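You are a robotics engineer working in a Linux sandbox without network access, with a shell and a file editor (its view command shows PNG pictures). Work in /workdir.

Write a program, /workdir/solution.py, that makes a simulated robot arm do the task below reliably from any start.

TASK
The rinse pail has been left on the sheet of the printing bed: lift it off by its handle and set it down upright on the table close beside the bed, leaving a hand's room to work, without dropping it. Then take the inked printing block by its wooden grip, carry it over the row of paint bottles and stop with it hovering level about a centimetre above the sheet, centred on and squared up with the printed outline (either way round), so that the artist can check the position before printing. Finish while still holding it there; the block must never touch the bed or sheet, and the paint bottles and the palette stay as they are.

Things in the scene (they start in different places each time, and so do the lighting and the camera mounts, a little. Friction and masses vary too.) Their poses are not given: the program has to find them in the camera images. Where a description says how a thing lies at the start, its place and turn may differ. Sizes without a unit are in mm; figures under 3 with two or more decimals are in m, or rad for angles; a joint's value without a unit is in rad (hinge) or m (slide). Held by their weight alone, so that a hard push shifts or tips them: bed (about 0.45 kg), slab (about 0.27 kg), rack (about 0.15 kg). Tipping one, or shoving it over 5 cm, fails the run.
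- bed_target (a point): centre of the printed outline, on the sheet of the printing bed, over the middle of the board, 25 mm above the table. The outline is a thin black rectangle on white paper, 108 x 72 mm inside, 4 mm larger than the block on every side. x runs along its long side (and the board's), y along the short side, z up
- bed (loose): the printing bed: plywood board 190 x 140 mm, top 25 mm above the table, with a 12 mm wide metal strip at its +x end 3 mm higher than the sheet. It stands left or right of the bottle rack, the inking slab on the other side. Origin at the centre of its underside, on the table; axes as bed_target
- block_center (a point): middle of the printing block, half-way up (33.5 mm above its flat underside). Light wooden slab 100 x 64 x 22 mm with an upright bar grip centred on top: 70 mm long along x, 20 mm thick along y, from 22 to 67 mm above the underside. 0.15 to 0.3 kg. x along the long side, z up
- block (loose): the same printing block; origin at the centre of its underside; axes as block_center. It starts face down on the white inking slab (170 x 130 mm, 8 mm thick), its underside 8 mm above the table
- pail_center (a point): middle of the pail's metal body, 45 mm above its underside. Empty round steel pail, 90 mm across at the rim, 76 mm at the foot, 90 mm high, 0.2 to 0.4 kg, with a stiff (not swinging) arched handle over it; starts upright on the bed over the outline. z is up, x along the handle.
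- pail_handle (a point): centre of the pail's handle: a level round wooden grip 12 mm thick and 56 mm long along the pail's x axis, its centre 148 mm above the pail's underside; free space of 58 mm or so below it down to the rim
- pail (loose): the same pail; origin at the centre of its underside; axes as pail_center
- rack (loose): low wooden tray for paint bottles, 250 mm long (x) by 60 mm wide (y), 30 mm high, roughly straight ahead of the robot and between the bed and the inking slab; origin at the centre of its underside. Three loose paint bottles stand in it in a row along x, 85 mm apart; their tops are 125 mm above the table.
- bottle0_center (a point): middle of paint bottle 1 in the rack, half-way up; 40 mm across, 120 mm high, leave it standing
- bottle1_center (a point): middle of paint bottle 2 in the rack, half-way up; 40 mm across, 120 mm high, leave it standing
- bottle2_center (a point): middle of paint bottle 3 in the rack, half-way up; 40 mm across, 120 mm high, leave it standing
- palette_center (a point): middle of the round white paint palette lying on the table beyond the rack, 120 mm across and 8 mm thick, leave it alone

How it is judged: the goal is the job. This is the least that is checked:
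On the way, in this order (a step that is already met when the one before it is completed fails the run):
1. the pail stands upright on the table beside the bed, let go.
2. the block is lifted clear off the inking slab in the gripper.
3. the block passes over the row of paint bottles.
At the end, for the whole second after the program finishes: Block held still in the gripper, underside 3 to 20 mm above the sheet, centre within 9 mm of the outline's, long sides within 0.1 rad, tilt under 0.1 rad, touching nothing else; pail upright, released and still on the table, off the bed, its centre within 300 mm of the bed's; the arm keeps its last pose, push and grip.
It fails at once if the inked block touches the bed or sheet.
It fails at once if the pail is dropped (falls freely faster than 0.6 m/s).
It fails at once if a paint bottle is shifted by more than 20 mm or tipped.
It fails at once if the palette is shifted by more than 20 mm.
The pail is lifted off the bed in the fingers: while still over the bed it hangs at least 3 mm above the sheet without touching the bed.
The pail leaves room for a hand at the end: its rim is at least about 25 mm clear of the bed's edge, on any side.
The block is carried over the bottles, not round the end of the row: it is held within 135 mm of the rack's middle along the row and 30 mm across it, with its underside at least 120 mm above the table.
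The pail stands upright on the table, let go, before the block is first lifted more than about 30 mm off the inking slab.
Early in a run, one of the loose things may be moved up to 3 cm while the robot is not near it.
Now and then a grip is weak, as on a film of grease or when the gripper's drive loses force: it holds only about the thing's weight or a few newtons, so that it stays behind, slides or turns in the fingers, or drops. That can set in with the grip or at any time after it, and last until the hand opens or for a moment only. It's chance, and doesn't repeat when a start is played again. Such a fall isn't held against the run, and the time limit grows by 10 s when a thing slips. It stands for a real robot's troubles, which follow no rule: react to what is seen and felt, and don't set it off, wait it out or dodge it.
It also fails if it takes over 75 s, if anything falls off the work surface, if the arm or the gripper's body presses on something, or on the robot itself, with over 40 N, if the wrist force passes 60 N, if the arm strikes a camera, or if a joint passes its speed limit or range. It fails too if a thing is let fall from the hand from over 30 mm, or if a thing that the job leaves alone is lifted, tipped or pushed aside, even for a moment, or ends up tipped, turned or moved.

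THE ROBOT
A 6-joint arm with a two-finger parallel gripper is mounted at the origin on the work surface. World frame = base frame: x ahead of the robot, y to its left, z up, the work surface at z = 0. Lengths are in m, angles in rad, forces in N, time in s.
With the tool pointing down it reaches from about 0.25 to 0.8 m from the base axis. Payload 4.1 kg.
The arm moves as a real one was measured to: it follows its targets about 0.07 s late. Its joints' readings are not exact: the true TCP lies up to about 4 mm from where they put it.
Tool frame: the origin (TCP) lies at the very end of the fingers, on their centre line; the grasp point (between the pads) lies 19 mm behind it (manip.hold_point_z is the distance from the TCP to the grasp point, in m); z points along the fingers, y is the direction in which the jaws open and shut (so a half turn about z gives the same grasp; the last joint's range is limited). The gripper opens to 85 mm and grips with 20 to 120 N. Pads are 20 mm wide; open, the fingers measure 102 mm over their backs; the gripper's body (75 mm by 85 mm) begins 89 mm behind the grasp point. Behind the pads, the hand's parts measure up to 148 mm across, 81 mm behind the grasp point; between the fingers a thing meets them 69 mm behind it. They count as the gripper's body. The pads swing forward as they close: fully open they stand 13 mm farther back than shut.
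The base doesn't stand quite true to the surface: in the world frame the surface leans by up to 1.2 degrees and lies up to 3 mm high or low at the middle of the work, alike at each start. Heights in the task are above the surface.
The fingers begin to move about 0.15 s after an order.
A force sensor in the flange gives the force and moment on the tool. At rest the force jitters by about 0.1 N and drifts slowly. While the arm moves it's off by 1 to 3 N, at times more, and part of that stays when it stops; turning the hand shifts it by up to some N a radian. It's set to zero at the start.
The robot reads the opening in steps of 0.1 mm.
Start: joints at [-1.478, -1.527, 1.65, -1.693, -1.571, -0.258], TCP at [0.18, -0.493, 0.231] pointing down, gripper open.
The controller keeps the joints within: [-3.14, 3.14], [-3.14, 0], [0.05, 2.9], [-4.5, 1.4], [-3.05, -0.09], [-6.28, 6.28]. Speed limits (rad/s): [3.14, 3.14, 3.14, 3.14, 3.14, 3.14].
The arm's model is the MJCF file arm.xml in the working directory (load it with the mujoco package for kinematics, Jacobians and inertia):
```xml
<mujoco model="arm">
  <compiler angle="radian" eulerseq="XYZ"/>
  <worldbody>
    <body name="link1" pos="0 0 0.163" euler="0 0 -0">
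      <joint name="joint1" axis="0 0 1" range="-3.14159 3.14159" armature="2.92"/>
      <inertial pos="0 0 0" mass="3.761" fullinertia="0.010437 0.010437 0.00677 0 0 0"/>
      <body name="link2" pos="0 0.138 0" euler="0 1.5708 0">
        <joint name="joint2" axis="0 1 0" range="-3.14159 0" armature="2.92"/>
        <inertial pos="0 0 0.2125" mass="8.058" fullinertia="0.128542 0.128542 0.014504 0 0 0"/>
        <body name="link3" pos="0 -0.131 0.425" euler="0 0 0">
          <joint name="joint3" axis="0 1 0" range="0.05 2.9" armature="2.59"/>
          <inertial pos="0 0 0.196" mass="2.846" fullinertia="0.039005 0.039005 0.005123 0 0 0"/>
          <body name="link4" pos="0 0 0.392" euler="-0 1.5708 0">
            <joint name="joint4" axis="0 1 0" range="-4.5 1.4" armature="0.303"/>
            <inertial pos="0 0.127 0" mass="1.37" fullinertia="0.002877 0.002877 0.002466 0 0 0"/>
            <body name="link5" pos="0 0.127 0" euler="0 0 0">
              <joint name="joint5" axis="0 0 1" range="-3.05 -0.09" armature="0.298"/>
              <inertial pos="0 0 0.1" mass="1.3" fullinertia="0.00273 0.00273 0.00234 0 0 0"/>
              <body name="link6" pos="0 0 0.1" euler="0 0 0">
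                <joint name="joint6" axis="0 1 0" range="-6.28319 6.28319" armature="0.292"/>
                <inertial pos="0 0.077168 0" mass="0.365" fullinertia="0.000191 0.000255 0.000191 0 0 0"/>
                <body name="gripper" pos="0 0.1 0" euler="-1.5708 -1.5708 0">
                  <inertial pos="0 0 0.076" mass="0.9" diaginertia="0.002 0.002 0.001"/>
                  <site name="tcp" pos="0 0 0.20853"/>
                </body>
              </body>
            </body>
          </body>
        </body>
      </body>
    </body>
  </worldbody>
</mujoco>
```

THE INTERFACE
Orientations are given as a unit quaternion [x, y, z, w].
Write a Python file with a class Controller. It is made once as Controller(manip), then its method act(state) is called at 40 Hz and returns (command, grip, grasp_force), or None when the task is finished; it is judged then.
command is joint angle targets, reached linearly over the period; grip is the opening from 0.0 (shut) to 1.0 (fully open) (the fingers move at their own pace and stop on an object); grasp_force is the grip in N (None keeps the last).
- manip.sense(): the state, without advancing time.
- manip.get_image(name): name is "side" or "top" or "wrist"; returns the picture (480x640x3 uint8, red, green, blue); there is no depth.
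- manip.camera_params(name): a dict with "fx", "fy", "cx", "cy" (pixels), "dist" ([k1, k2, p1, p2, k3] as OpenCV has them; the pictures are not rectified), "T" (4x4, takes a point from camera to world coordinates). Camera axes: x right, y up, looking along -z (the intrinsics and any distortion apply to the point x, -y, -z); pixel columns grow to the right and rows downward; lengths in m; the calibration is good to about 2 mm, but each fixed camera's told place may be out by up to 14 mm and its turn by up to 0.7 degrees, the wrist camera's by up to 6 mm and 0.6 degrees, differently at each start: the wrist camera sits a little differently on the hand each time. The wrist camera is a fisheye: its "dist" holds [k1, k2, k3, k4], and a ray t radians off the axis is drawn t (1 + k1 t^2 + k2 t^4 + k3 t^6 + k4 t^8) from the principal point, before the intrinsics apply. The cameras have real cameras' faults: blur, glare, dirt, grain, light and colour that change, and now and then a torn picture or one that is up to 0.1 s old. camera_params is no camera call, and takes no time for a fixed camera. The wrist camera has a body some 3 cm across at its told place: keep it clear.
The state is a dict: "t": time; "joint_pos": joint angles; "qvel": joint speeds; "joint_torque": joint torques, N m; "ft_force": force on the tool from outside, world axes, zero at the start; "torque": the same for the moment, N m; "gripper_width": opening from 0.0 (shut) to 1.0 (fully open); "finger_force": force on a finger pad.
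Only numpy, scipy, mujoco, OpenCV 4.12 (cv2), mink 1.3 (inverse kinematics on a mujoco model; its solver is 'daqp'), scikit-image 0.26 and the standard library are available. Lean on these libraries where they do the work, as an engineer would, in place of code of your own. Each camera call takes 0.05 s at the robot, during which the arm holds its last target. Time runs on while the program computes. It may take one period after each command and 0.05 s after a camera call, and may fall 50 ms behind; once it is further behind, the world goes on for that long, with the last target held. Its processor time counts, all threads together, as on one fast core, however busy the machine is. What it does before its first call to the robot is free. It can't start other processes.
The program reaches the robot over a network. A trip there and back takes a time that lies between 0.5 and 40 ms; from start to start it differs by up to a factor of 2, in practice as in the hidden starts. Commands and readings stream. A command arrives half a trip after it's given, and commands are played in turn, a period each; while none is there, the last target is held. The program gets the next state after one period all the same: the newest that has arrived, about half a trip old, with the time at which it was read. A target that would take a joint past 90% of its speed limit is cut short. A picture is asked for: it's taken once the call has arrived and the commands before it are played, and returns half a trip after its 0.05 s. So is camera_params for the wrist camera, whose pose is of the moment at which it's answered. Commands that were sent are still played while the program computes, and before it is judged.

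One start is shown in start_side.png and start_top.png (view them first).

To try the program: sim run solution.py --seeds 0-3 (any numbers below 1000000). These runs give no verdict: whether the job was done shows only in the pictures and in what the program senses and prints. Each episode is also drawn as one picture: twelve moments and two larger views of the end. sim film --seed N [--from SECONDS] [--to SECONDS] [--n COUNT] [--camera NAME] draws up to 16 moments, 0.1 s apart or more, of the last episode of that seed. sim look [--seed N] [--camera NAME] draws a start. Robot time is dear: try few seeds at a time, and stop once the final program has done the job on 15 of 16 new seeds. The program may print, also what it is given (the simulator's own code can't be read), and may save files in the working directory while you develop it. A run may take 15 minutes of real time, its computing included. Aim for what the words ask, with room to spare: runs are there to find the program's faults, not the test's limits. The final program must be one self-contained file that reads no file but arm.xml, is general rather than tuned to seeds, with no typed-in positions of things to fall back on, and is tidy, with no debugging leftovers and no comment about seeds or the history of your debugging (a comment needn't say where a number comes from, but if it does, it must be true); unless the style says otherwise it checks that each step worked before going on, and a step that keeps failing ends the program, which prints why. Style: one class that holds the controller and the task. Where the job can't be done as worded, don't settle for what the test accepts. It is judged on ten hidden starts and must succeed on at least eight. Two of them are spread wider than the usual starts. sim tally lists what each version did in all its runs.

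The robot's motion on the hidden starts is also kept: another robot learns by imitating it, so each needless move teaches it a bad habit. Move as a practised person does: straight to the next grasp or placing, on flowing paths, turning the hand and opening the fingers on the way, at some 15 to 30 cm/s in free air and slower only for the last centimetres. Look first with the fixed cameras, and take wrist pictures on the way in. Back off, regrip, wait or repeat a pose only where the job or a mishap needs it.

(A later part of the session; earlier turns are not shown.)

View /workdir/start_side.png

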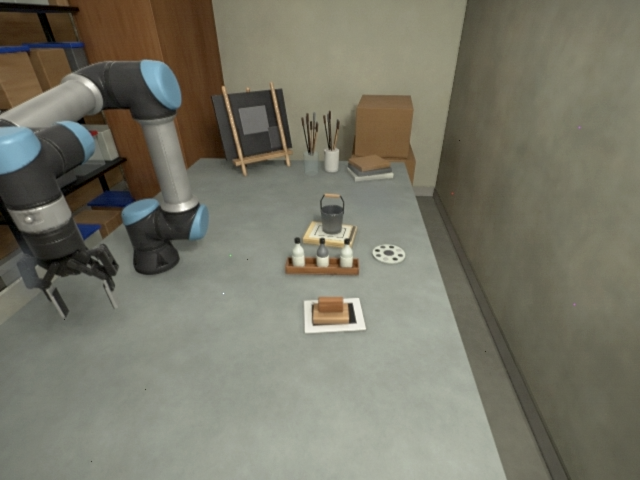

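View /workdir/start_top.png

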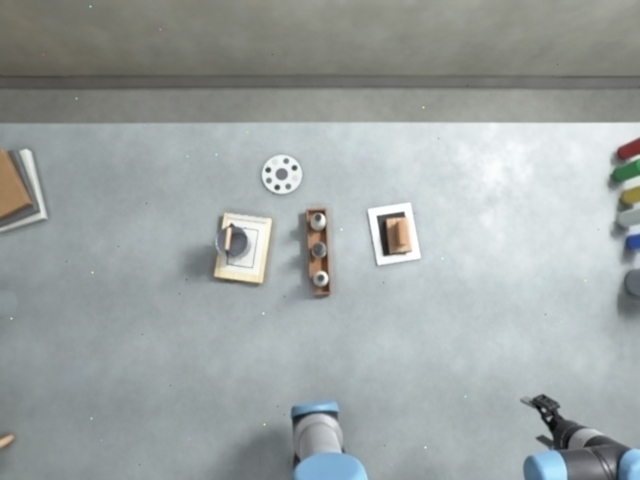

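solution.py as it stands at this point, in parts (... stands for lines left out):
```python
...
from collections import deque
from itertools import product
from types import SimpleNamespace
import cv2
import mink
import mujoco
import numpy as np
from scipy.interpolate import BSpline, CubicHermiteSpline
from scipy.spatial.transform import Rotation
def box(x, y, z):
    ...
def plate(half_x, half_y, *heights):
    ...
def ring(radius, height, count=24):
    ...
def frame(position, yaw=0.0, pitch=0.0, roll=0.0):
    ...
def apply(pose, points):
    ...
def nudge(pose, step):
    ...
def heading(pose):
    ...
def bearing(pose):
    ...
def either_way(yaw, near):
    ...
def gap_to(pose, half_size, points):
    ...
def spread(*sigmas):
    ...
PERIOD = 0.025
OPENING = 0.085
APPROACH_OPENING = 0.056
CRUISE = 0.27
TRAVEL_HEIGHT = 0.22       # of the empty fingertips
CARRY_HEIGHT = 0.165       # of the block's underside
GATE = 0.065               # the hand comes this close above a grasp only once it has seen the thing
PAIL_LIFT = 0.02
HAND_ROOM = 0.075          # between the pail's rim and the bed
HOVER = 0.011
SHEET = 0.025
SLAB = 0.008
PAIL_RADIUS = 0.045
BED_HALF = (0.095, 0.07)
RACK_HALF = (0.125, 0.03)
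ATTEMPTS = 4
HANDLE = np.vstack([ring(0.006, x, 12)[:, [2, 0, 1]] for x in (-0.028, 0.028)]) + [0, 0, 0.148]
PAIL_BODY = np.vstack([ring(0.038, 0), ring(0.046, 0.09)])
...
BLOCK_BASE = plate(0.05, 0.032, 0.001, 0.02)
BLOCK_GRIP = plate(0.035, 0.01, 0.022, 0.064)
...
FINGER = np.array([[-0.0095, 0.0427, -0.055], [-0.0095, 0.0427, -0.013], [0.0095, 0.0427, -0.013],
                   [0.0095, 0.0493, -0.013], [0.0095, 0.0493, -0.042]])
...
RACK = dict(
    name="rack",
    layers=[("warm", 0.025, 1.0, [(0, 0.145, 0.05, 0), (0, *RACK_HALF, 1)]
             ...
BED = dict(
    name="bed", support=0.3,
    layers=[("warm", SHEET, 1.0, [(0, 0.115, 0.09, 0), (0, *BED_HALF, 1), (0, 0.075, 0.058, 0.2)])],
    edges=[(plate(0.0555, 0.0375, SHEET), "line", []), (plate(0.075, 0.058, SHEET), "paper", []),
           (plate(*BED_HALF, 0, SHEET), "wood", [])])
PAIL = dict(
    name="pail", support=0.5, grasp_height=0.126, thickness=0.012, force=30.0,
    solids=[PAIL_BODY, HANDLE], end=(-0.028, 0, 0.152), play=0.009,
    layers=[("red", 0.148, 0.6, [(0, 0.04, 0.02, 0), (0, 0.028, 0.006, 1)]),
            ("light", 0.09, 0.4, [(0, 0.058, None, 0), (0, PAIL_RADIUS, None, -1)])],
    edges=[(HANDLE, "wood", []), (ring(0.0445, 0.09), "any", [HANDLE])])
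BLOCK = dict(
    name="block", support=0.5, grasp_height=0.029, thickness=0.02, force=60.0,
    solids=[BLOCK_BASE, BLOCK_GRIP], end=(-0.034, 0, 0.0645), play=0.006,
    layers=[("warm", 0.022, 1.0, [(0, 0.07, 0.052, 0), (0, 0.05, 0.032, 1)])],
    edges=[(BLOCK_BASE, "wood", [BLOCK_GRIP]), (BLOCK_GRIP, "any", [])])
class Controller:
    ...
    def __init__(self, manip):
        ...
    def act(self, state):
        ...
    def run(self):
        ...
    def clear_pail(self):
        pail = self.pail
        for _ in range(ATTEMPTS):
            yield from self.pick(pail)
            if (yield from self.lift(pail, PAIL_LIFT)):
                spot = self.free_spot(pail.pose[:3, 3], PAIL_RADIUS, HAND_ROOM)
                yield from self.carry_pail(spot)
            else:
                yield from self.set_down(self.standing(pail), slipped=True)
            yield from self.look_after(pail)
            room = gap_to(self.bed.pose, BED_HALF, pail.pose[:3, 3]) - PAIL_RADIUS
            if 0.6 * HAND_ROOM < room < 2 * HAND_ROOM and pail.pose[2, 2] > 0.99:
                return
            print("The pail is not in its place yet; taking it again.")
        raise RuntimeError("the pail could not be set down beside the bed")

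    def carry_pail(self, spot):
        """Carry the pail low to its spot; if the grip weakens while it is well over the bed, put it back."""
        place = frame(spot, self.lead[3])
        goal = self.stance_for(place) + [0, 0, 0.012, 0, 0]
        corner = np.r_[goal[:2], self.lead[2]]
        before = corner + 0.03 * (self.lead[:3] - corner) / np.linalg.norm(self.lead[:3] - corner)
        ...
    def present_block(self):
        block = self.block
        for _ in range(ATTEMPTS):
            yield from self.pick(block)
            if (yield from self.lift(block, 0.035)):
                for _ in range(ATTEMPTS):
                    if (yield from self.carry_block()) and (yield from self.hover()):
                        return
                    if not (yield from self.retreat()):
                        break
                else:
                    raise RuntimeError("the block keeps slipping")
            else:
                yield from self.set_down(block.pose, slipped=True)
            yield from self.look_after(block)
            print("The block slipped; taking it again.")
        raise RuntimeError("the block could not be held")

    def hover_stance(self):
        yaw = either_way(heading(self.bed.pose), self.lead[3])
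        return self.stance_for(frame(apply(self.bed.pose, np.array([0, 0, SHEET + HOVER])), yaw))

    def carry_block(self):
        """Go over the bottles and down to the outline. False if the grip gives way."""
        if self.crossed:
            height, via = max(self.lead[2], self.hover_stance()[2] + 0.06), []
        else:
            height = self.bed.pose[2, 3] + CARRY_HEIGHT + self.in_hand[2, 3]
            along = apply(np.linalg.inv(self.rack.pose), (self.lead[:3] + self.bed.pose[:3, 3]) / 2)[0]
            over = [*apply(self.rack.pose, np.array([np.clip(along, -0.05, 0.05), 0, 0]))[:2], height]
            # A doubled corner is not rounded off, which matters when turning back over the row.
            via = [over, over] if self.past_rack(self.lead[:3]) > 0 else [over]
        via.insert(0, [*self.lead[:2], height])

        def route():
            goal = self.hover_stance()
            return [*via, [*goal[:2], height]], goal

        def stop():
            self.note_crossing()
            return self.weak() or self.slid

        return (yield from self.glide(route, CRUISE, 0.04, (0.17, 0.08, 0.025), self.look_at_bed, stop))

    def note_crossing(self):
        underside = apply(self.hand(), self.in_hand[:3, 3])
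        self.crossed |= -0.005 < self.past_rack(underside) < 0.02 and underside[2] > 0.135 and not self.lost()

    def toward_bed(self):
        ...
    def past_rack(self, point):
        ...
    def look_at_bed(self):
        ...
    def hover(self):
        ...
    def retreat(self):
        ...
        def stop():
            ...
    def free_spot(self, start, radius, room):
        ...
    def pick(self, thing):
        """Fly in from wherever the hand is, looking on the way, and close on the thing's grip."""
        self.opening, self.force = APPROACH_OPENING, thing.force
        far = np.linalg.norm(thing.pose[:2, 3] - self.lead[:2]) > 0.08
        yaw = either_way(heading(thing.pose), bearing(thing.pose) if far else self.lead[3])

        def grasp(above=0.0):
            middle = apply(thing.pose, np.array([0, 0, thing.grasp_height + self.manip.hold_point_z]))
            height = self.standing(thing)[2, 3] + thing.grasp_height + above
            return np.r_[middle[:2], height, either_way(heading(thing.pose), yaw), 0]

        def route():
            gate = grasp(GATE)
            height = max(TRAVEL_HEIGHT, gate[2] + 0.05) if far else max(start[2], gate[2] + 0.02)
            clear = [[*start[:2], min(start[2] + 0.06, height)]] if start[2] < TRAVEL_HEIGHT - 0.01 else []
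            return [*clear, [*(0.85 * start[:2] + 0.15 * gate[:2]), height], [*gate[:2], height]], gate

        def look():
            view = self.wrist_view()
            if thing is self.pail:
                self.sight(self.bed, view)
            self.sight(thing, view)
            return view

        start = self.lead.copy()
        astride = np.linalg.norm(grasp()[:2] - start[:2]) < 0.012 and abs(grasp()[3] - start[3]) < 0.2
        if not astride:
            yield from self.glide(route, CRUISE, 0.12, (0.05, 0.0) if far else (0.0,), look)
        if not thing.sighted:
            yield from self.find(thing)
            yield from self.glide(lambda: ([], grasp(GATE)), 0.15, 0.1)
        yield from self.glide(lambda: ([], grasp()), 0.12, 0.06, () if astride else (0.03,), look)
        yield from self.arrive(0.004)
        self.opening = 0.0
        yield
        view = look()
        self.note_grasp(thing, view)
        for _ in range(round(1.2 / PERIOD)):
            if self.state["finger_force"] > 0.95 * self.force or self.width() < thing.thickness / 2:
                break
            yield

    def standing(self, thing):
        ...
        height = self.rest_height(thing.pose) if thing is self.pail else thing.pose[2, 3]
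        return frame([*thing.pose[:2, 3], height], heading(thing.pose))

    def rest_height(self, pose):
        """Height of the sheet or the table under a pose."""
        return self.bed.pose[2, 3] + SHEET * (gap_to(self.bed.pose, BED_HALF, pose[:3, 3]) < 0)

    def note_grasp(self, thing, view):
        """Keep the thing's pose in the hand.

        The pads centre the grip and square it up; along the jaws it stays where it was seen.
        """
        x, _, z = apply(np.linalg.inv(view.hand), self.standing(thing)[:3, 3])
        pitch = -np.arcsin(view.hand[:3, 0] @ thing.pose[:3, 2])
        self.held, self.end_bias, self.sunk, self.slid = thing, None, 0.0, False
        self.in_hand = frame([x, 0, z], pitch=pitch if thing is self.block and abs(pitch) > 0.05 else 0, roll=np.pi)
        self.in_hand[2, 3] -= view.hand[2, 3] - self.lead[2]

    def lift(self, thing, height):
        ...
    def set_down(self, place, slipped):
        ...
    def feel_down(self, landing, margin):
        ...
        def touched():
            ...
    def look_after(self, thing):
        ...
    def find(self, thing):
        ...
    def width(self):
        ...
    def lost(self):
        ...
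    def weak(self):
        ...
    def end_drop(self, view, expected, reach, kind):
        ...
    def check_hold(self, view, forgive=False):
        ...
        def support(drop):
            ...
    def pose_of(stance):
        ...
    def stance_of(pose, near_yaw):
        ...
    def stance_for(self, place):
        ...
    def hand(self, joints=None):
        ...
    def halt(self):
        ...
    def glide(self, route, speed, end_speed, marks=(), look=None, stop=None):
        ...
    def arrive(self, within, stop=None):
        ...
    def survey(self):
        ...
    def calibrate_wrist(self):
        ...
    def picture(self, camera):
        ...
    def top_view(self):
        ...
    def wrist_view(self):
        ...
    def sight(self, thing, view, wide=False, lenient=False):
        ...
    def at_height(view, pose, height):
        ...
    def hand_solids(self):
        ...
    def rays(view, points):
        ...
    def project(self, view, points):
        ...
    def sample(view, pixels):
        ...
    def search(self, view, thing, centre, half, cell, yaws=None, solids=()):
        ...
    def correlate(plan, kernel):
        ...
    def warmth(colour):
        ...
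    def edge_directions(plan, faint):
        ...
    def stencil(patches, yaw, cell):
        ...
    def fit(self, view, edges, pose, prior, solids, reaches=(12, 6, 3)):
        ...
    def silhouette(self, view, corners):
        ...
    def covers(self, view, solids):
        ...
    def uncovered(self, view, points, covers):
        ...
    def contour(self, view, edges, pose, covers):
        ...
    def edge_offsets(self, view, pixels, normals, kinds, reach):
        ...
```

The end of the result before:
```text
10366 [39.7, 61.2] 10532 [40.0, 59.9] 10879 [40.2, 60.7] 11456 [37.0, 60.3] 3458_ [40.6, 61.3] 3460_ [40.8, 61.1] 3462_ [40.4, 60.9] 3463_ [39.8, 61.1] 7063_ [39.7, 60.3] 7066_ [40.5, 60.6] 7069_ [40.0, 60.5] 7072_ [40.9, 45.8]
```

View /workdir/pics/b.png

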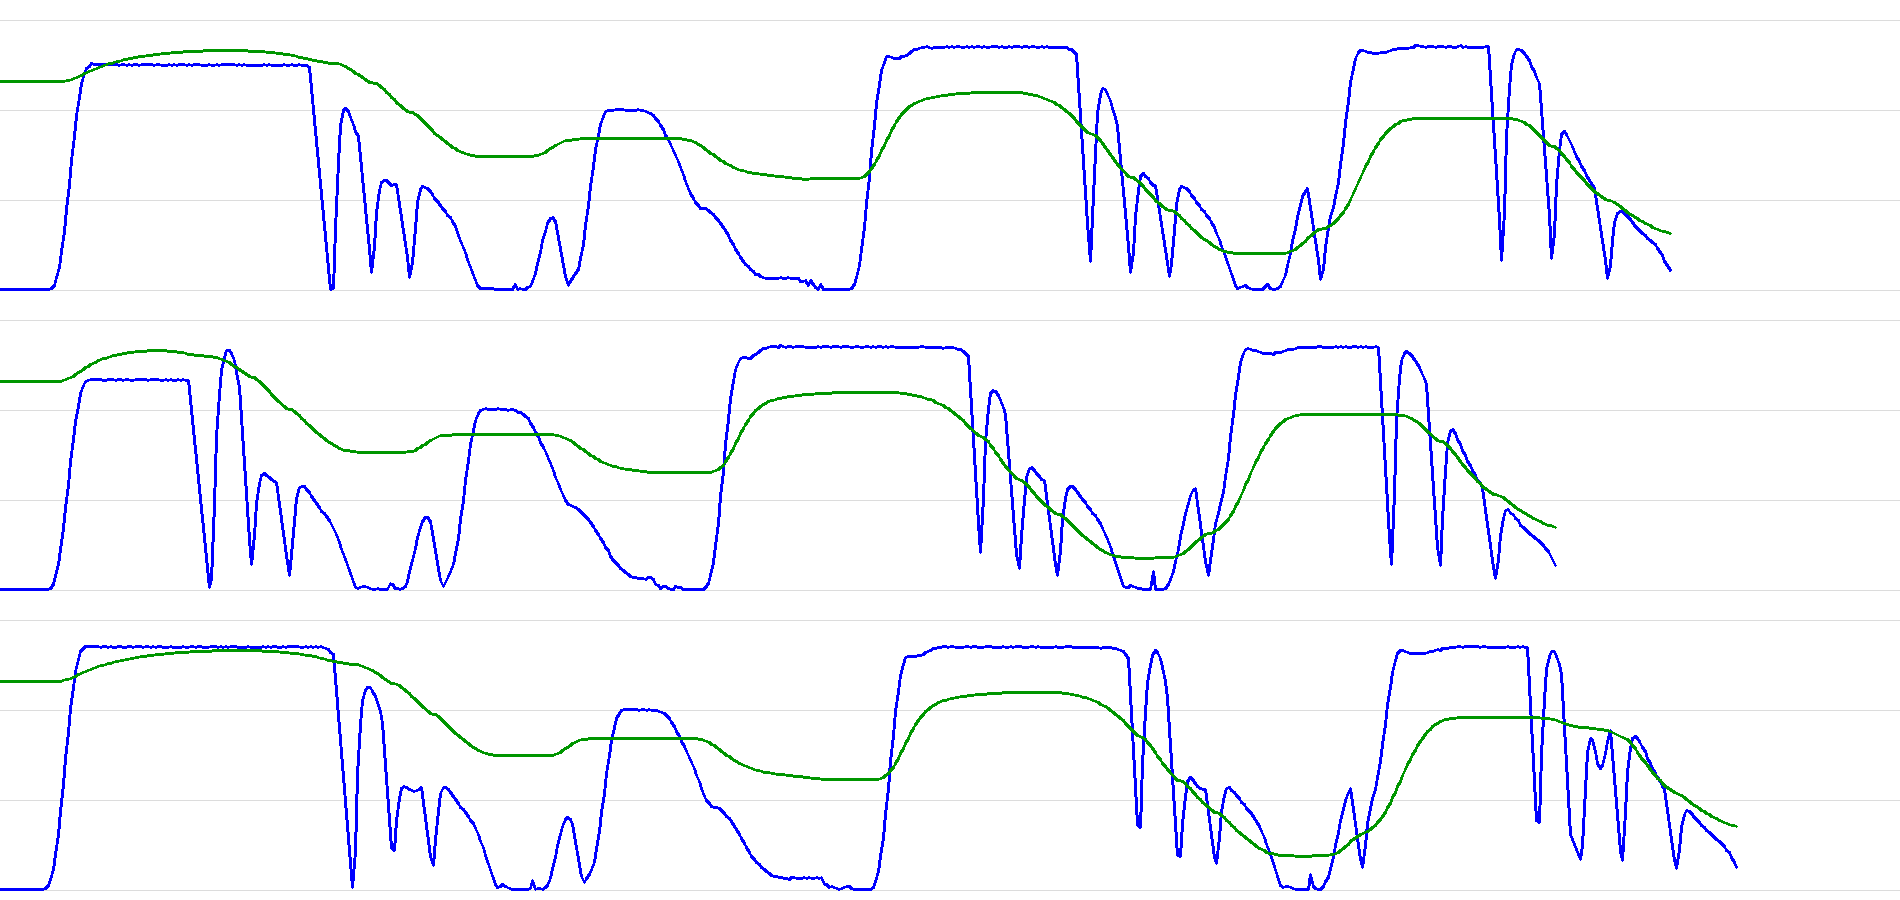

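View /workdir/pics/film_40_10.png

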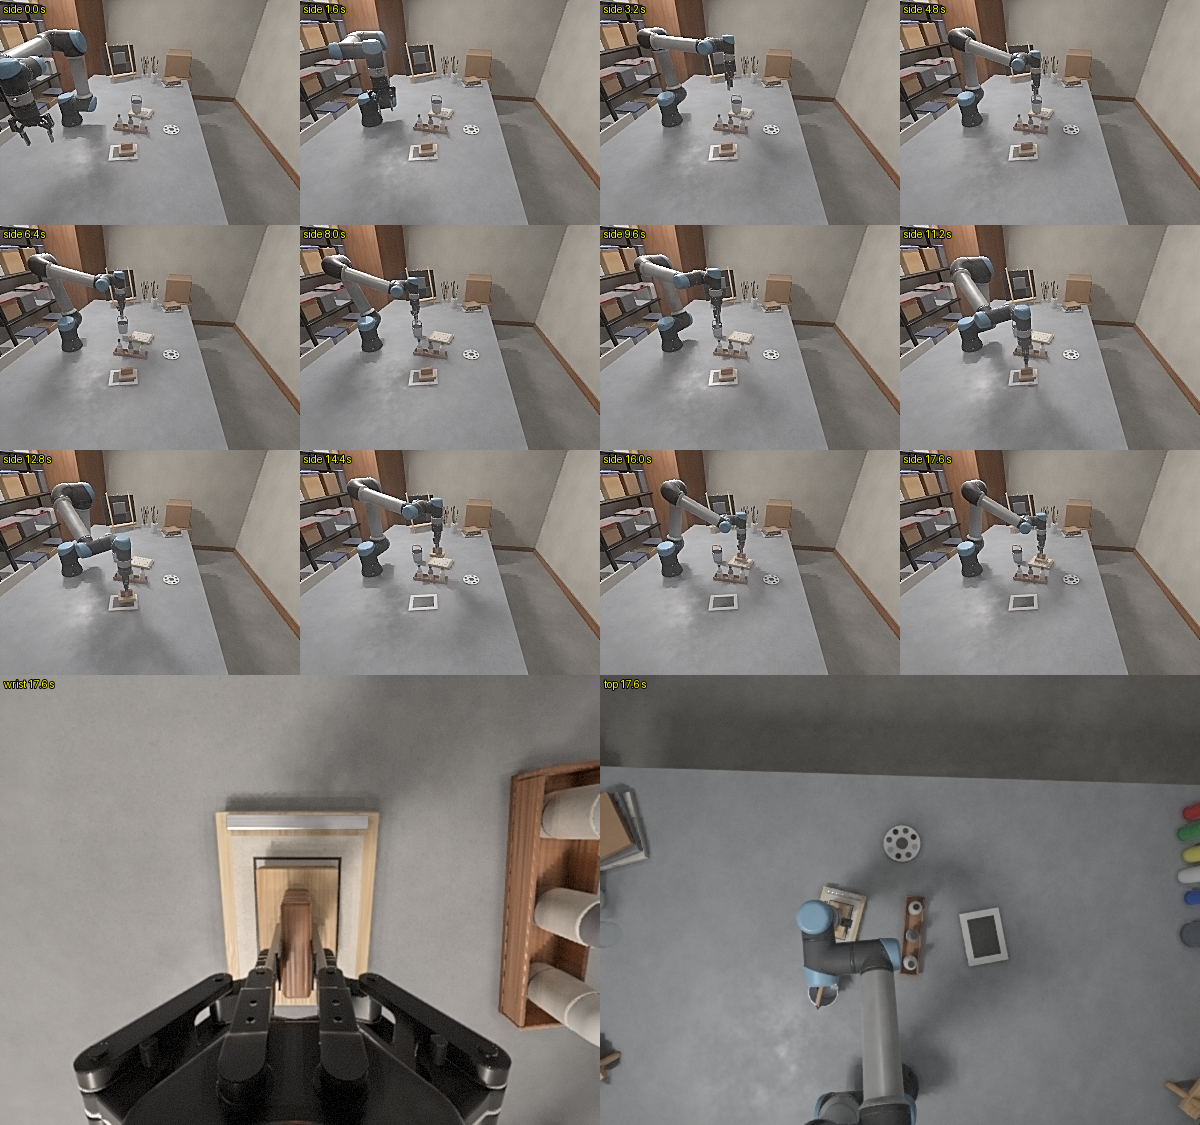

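```bash
cd /workdir; python - <<'E'
s=open('solution.py').read()
def rep(a,b):
    global s
    assert s.count(a)==1,(s.count(a),a); s=s.replace(a,b)
def between(a,b,new):
    global s
    i=s.index(a);j=s.index(b,i);s=s[:i]+new+s[j:]
rep("(0.05, 0.0) if far else (0.0,), look)\n","(0.035,), look)\n        if not thing.sighted:\n            look()\n")
rep("() if astride else (0.03,), look)","() if astride else (0.035,), look)")
rep("(0.17, 0.08, 0.025)","(0.13, 0.03)")
rep("""        view = look()
        self.note_grasp(thing, view)
""","""        look()
        self.lead = grasp()
        self.note_grasp(thing)
""")
rep("            self.sight(thing, view)\n            return view\n","            self.sight(thing, view)\n")
between("    def note_grasp","    def lift(",'''    def note_grasp(self, thing):
        """Keep the thing's pose in the hand.

        The pads centre the grip and square it up; along the jaws it stays where it was seen.
        """
        hand = self.pose_of(self.lead)
        x, _, z = apply(np.linalg.inv(hand), self.standing(thing)[:3, 3])
        pitch = -np.arcsin(hand[:3, 0] @ thing.pose[:3, 2])
        self.held, self.end_bias, self.sunk, self.slid = thing, None, 0.0, False
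        self.in_hand = frame([x, 0, z], pitch=pitch if thing is self.block and abs(pitch) > 0.05 else 0, roll=np.pi)

''')
open('solution.py','w').write(s)
E
cat > dev/fault.py <<'E'

_Traced = Controller
class Controller(_Traced):
    """Dev only: fakes a fault, chosen by the order in which the runs start."""
    def __init__(s,m):
        super().__init__(m)
        for i,mode in enumerate(MODES):
            try: _os.mkdir(f'/workdir/data/lock{i}'); s.mode=mode; break
            except FileExistsError: pass
        s.t0=None; s.over=False; print('FAULT',s.mode)
    def act(s,st):
        kind,when=s.mode
        if s.t0 is None and s.held is not None:
            h=s.hand()[:3,3]
            if (when=='pailbed' and s.tag=='carry_pail' or when=='pailoff' and s.tag=='carry_pail' and gap_to(s.bed.pose,BED_HALF,h)>.04
                or when=='rise' and s.tag=='carry_block' and h[2]>.15 or when=='rack' and s.tag=='carry_block' and s.past_rack(h)>-.05
                or when=='past' and s.tag=='carry_block' and s.past_rack(h)>.055 or when=='hover' and s.tag=='hover'): s.t0=st['t']; print('fault at',s.t0)
        on = s.t0 is not None and not s.over
        if on and s.held is None: s.over=True; on=False
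        if on and kind=='weak': st=dict(st,finger_force=15.)
        r=super().act(st)
        if r and on and kind=='drop' and st['t']<s.t0+.1: r=(r[0],.5,r[2])
        return r
E
cat > dev/gof.sh <<'E'
cd /workdir; rm -rf data/lock*; mv data/run_* data/old/ 2>/dev/null; (cat solution.py dev/wrap.py; echo "MODES=$2"; cat dev/fault.py) > dev/faulted.py; sim run dev/faulted.py --seeds $1 | grep -v "printed:" | sed 's/peaks (forces smoothed over 0.04 s; joint_speed as a share of its limit)//' | cut -c1-170
E
bash dev/gof.sh 19-26 "[('weak','pailbed'),('drop','pailoff'),('drop','rise'),('weak','rack'),('weak','hover'),('drop','past'),('drop','pailbed'),('weak','rise')]"
```

```text
seed 19: ran (18.77 s, 0.42 s of it while the program computed)
  : {'wrist_N': 5.12, 'joint_speed': 0.21}
    FAULT ('drop', 'pailoff')
    fault at 5.85
    6.05 WEAK 0.0 12.2 carry_pail
    6.28 firm 0.0 3.9 set_down
    11.59 WEAK 33.6 18.7 set_down
    11.92 firm 29.8 17.7 set_down
    The block slipped; taking it again.
    The block hovers over the outline.
    est [ 0.6  0.1 12. ] inhand [ 0.5  0.  29. ] bias -2.0 room 67 crossed True
    /workdir/data/run_22178_15706 14 pics
seed 20: ran (20.77 s, 0.37 s of it while the program computed)
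  : {'wrist_N': 12.53, 'joint_speed': 0.33}
    FAULT ('drop', 'rise')
    fault at 12.5583
    12.76 WEAK 1.6 20.1 retreat
    13.01 firm 0.0 8.1 set_down
    The block slipped; taking it again.
    The block hovers over the outline.
    est [-0.2  0.6 11.9] inhand [-0.3  0.  29. ] bias -0.7 room 75 crossed True
    /workdir/data/run_22179_15689 17 pics
seed 21: ran (20.15 s, 0.46 s of it while the program computed)
  : {'wrist_N': 8.11, 'joint_speed': 0.27}
    FAULT ('weak', 'pailbed')
    fault at 5.8333
    5.83 WEAK 15.0 9.7 set_down
    6.88 firm 15.0 9.7 set_down
    The pail is not in its place yet; taking it again.
    The block hovers over the outline.
    est [ 0.2 -0.4 11.9] inhand [ 0.1  0.  29. ] bias 0.1 room 73 crossed True
    /workdir/data/run_22181_15688 15 pics
seed 22: ran (25.45 s, 0.4 s of it while the program computed)
  : {'wrist_N': 9.21, 'joint_speed': 0.5}
    FAULT ('weak', 'rack')
    11.33 WEAK 52.2 18.0 retreat
    12.68 firm 49.0 18.1 set_down
    The block slipped; taking it again.
    fault at 15.2167
    15.22 WEAK 15.0 17.7 retreat
    17.79 firm 15.0 17.7 set_down
    The block slipped; taking it again.
    18.90 WEAK 50.9 18.1 set_down
    20.50 firm 18.1 19.5 set_down
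    The block slipped; taking it again.
    The block hovers over the outline.
    est [ 0.3 -0.1 10.7] inhand [ 0.2  0.  29. ] bias -0.3 room 75 crossed True
    /workdir/data/run_22184_15698 20 pics
seed 23: ran (23.67 s, 0.34 s of it while the program computed)
  : {'wrist_N': 19.57, 'joint_speed': 0.27}
    FAULT ('weak', 'hover')
    fault at 16.6083
    16.61 WEAK 15.0 17.5 retreat
    18.81 firm 15.0 17.5 set_down
    The block slipped; taking it again.
    The block hovers over the outline.
    est [-0.2  0.7 11.5] inhand [ 0.1  0.  29. ] bias -0.4 room 76 crossed True
    /workdir/data/run_25735_15715 17 pics
seed 24: ran (11.98 s, 3.21 s of it while the program computed)
  : {'wrist_N': 3.0, 'joint_speed': 0.49}
    FAULT ('drop', 'past')
    7.08 WEAK 0.0 56.0 find
    7.51 firm 0.0 5.3 set_down
    Stopped: the pail is not to be seen standing upright.
    /workdir/data/run_25850_15707 13 pics
seed 25: ran (18.6 s, 0.57 s of it while the program computed)
  : {'wrist_N': 7.07, 'joint_speed': 0.36}
    FAULT ('drop', 'pailbed')
    fault at 5.5
    5.70 WEAK 9.0 11.2 carry_pail
    5.90 firm 28.1 9.2 carry_pail
    6.66 p4 hold none 26.0mm 0.43 0.25 slid [  1.2   0.  152. ]
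    The block hovers over the outline.
    est [ 0.3 -0.3 11.7] inhand [ 0.2  0.  29. ] bias 0.0 room 66 crossed True
    /workdir/data/run_26983_15723 13 pics
seed 26: ran (22.65 s, 0.35 s of it while the program computed)
  : {'wrist_N': 13.76, 'joint_speed': 0.35}
    FAULT ('weak', 'rise')
    fault at 14.3917
    14.39 WEAK 15.0 17.8 retreat
    16.54 firm 15.0 17.8 set_down
    The block slipped; taking it again.
    The block hovers over the outline.
    est [-0.  -0.8 12.6] inhand [-0.  0. 29.] bias -0.1 room 73 crossed True
    /workdir/data/run_28425_15737 15 pics
seed 19 drawn, picture: /workdir/pics/film_48_19.png
seed 20 drawn, picture: /workdir/pics/film_48_20.png
seed 21 drawn, picture: /workdir/pics/film_48_21.png
seed 22 drawn, picture: /workdir/pics/film_48_22.png
seed 23 drawn, picture: /workdir/pics/film_48_23.png
seed 24 drawn, picture: /workdir/pics/film_48_24.png
seed 25 drawn, picture: /workdir/pics/film_48_25.png
seed 26 drawn, picture: /workdir/pics/film_48_26.png
8 run
```

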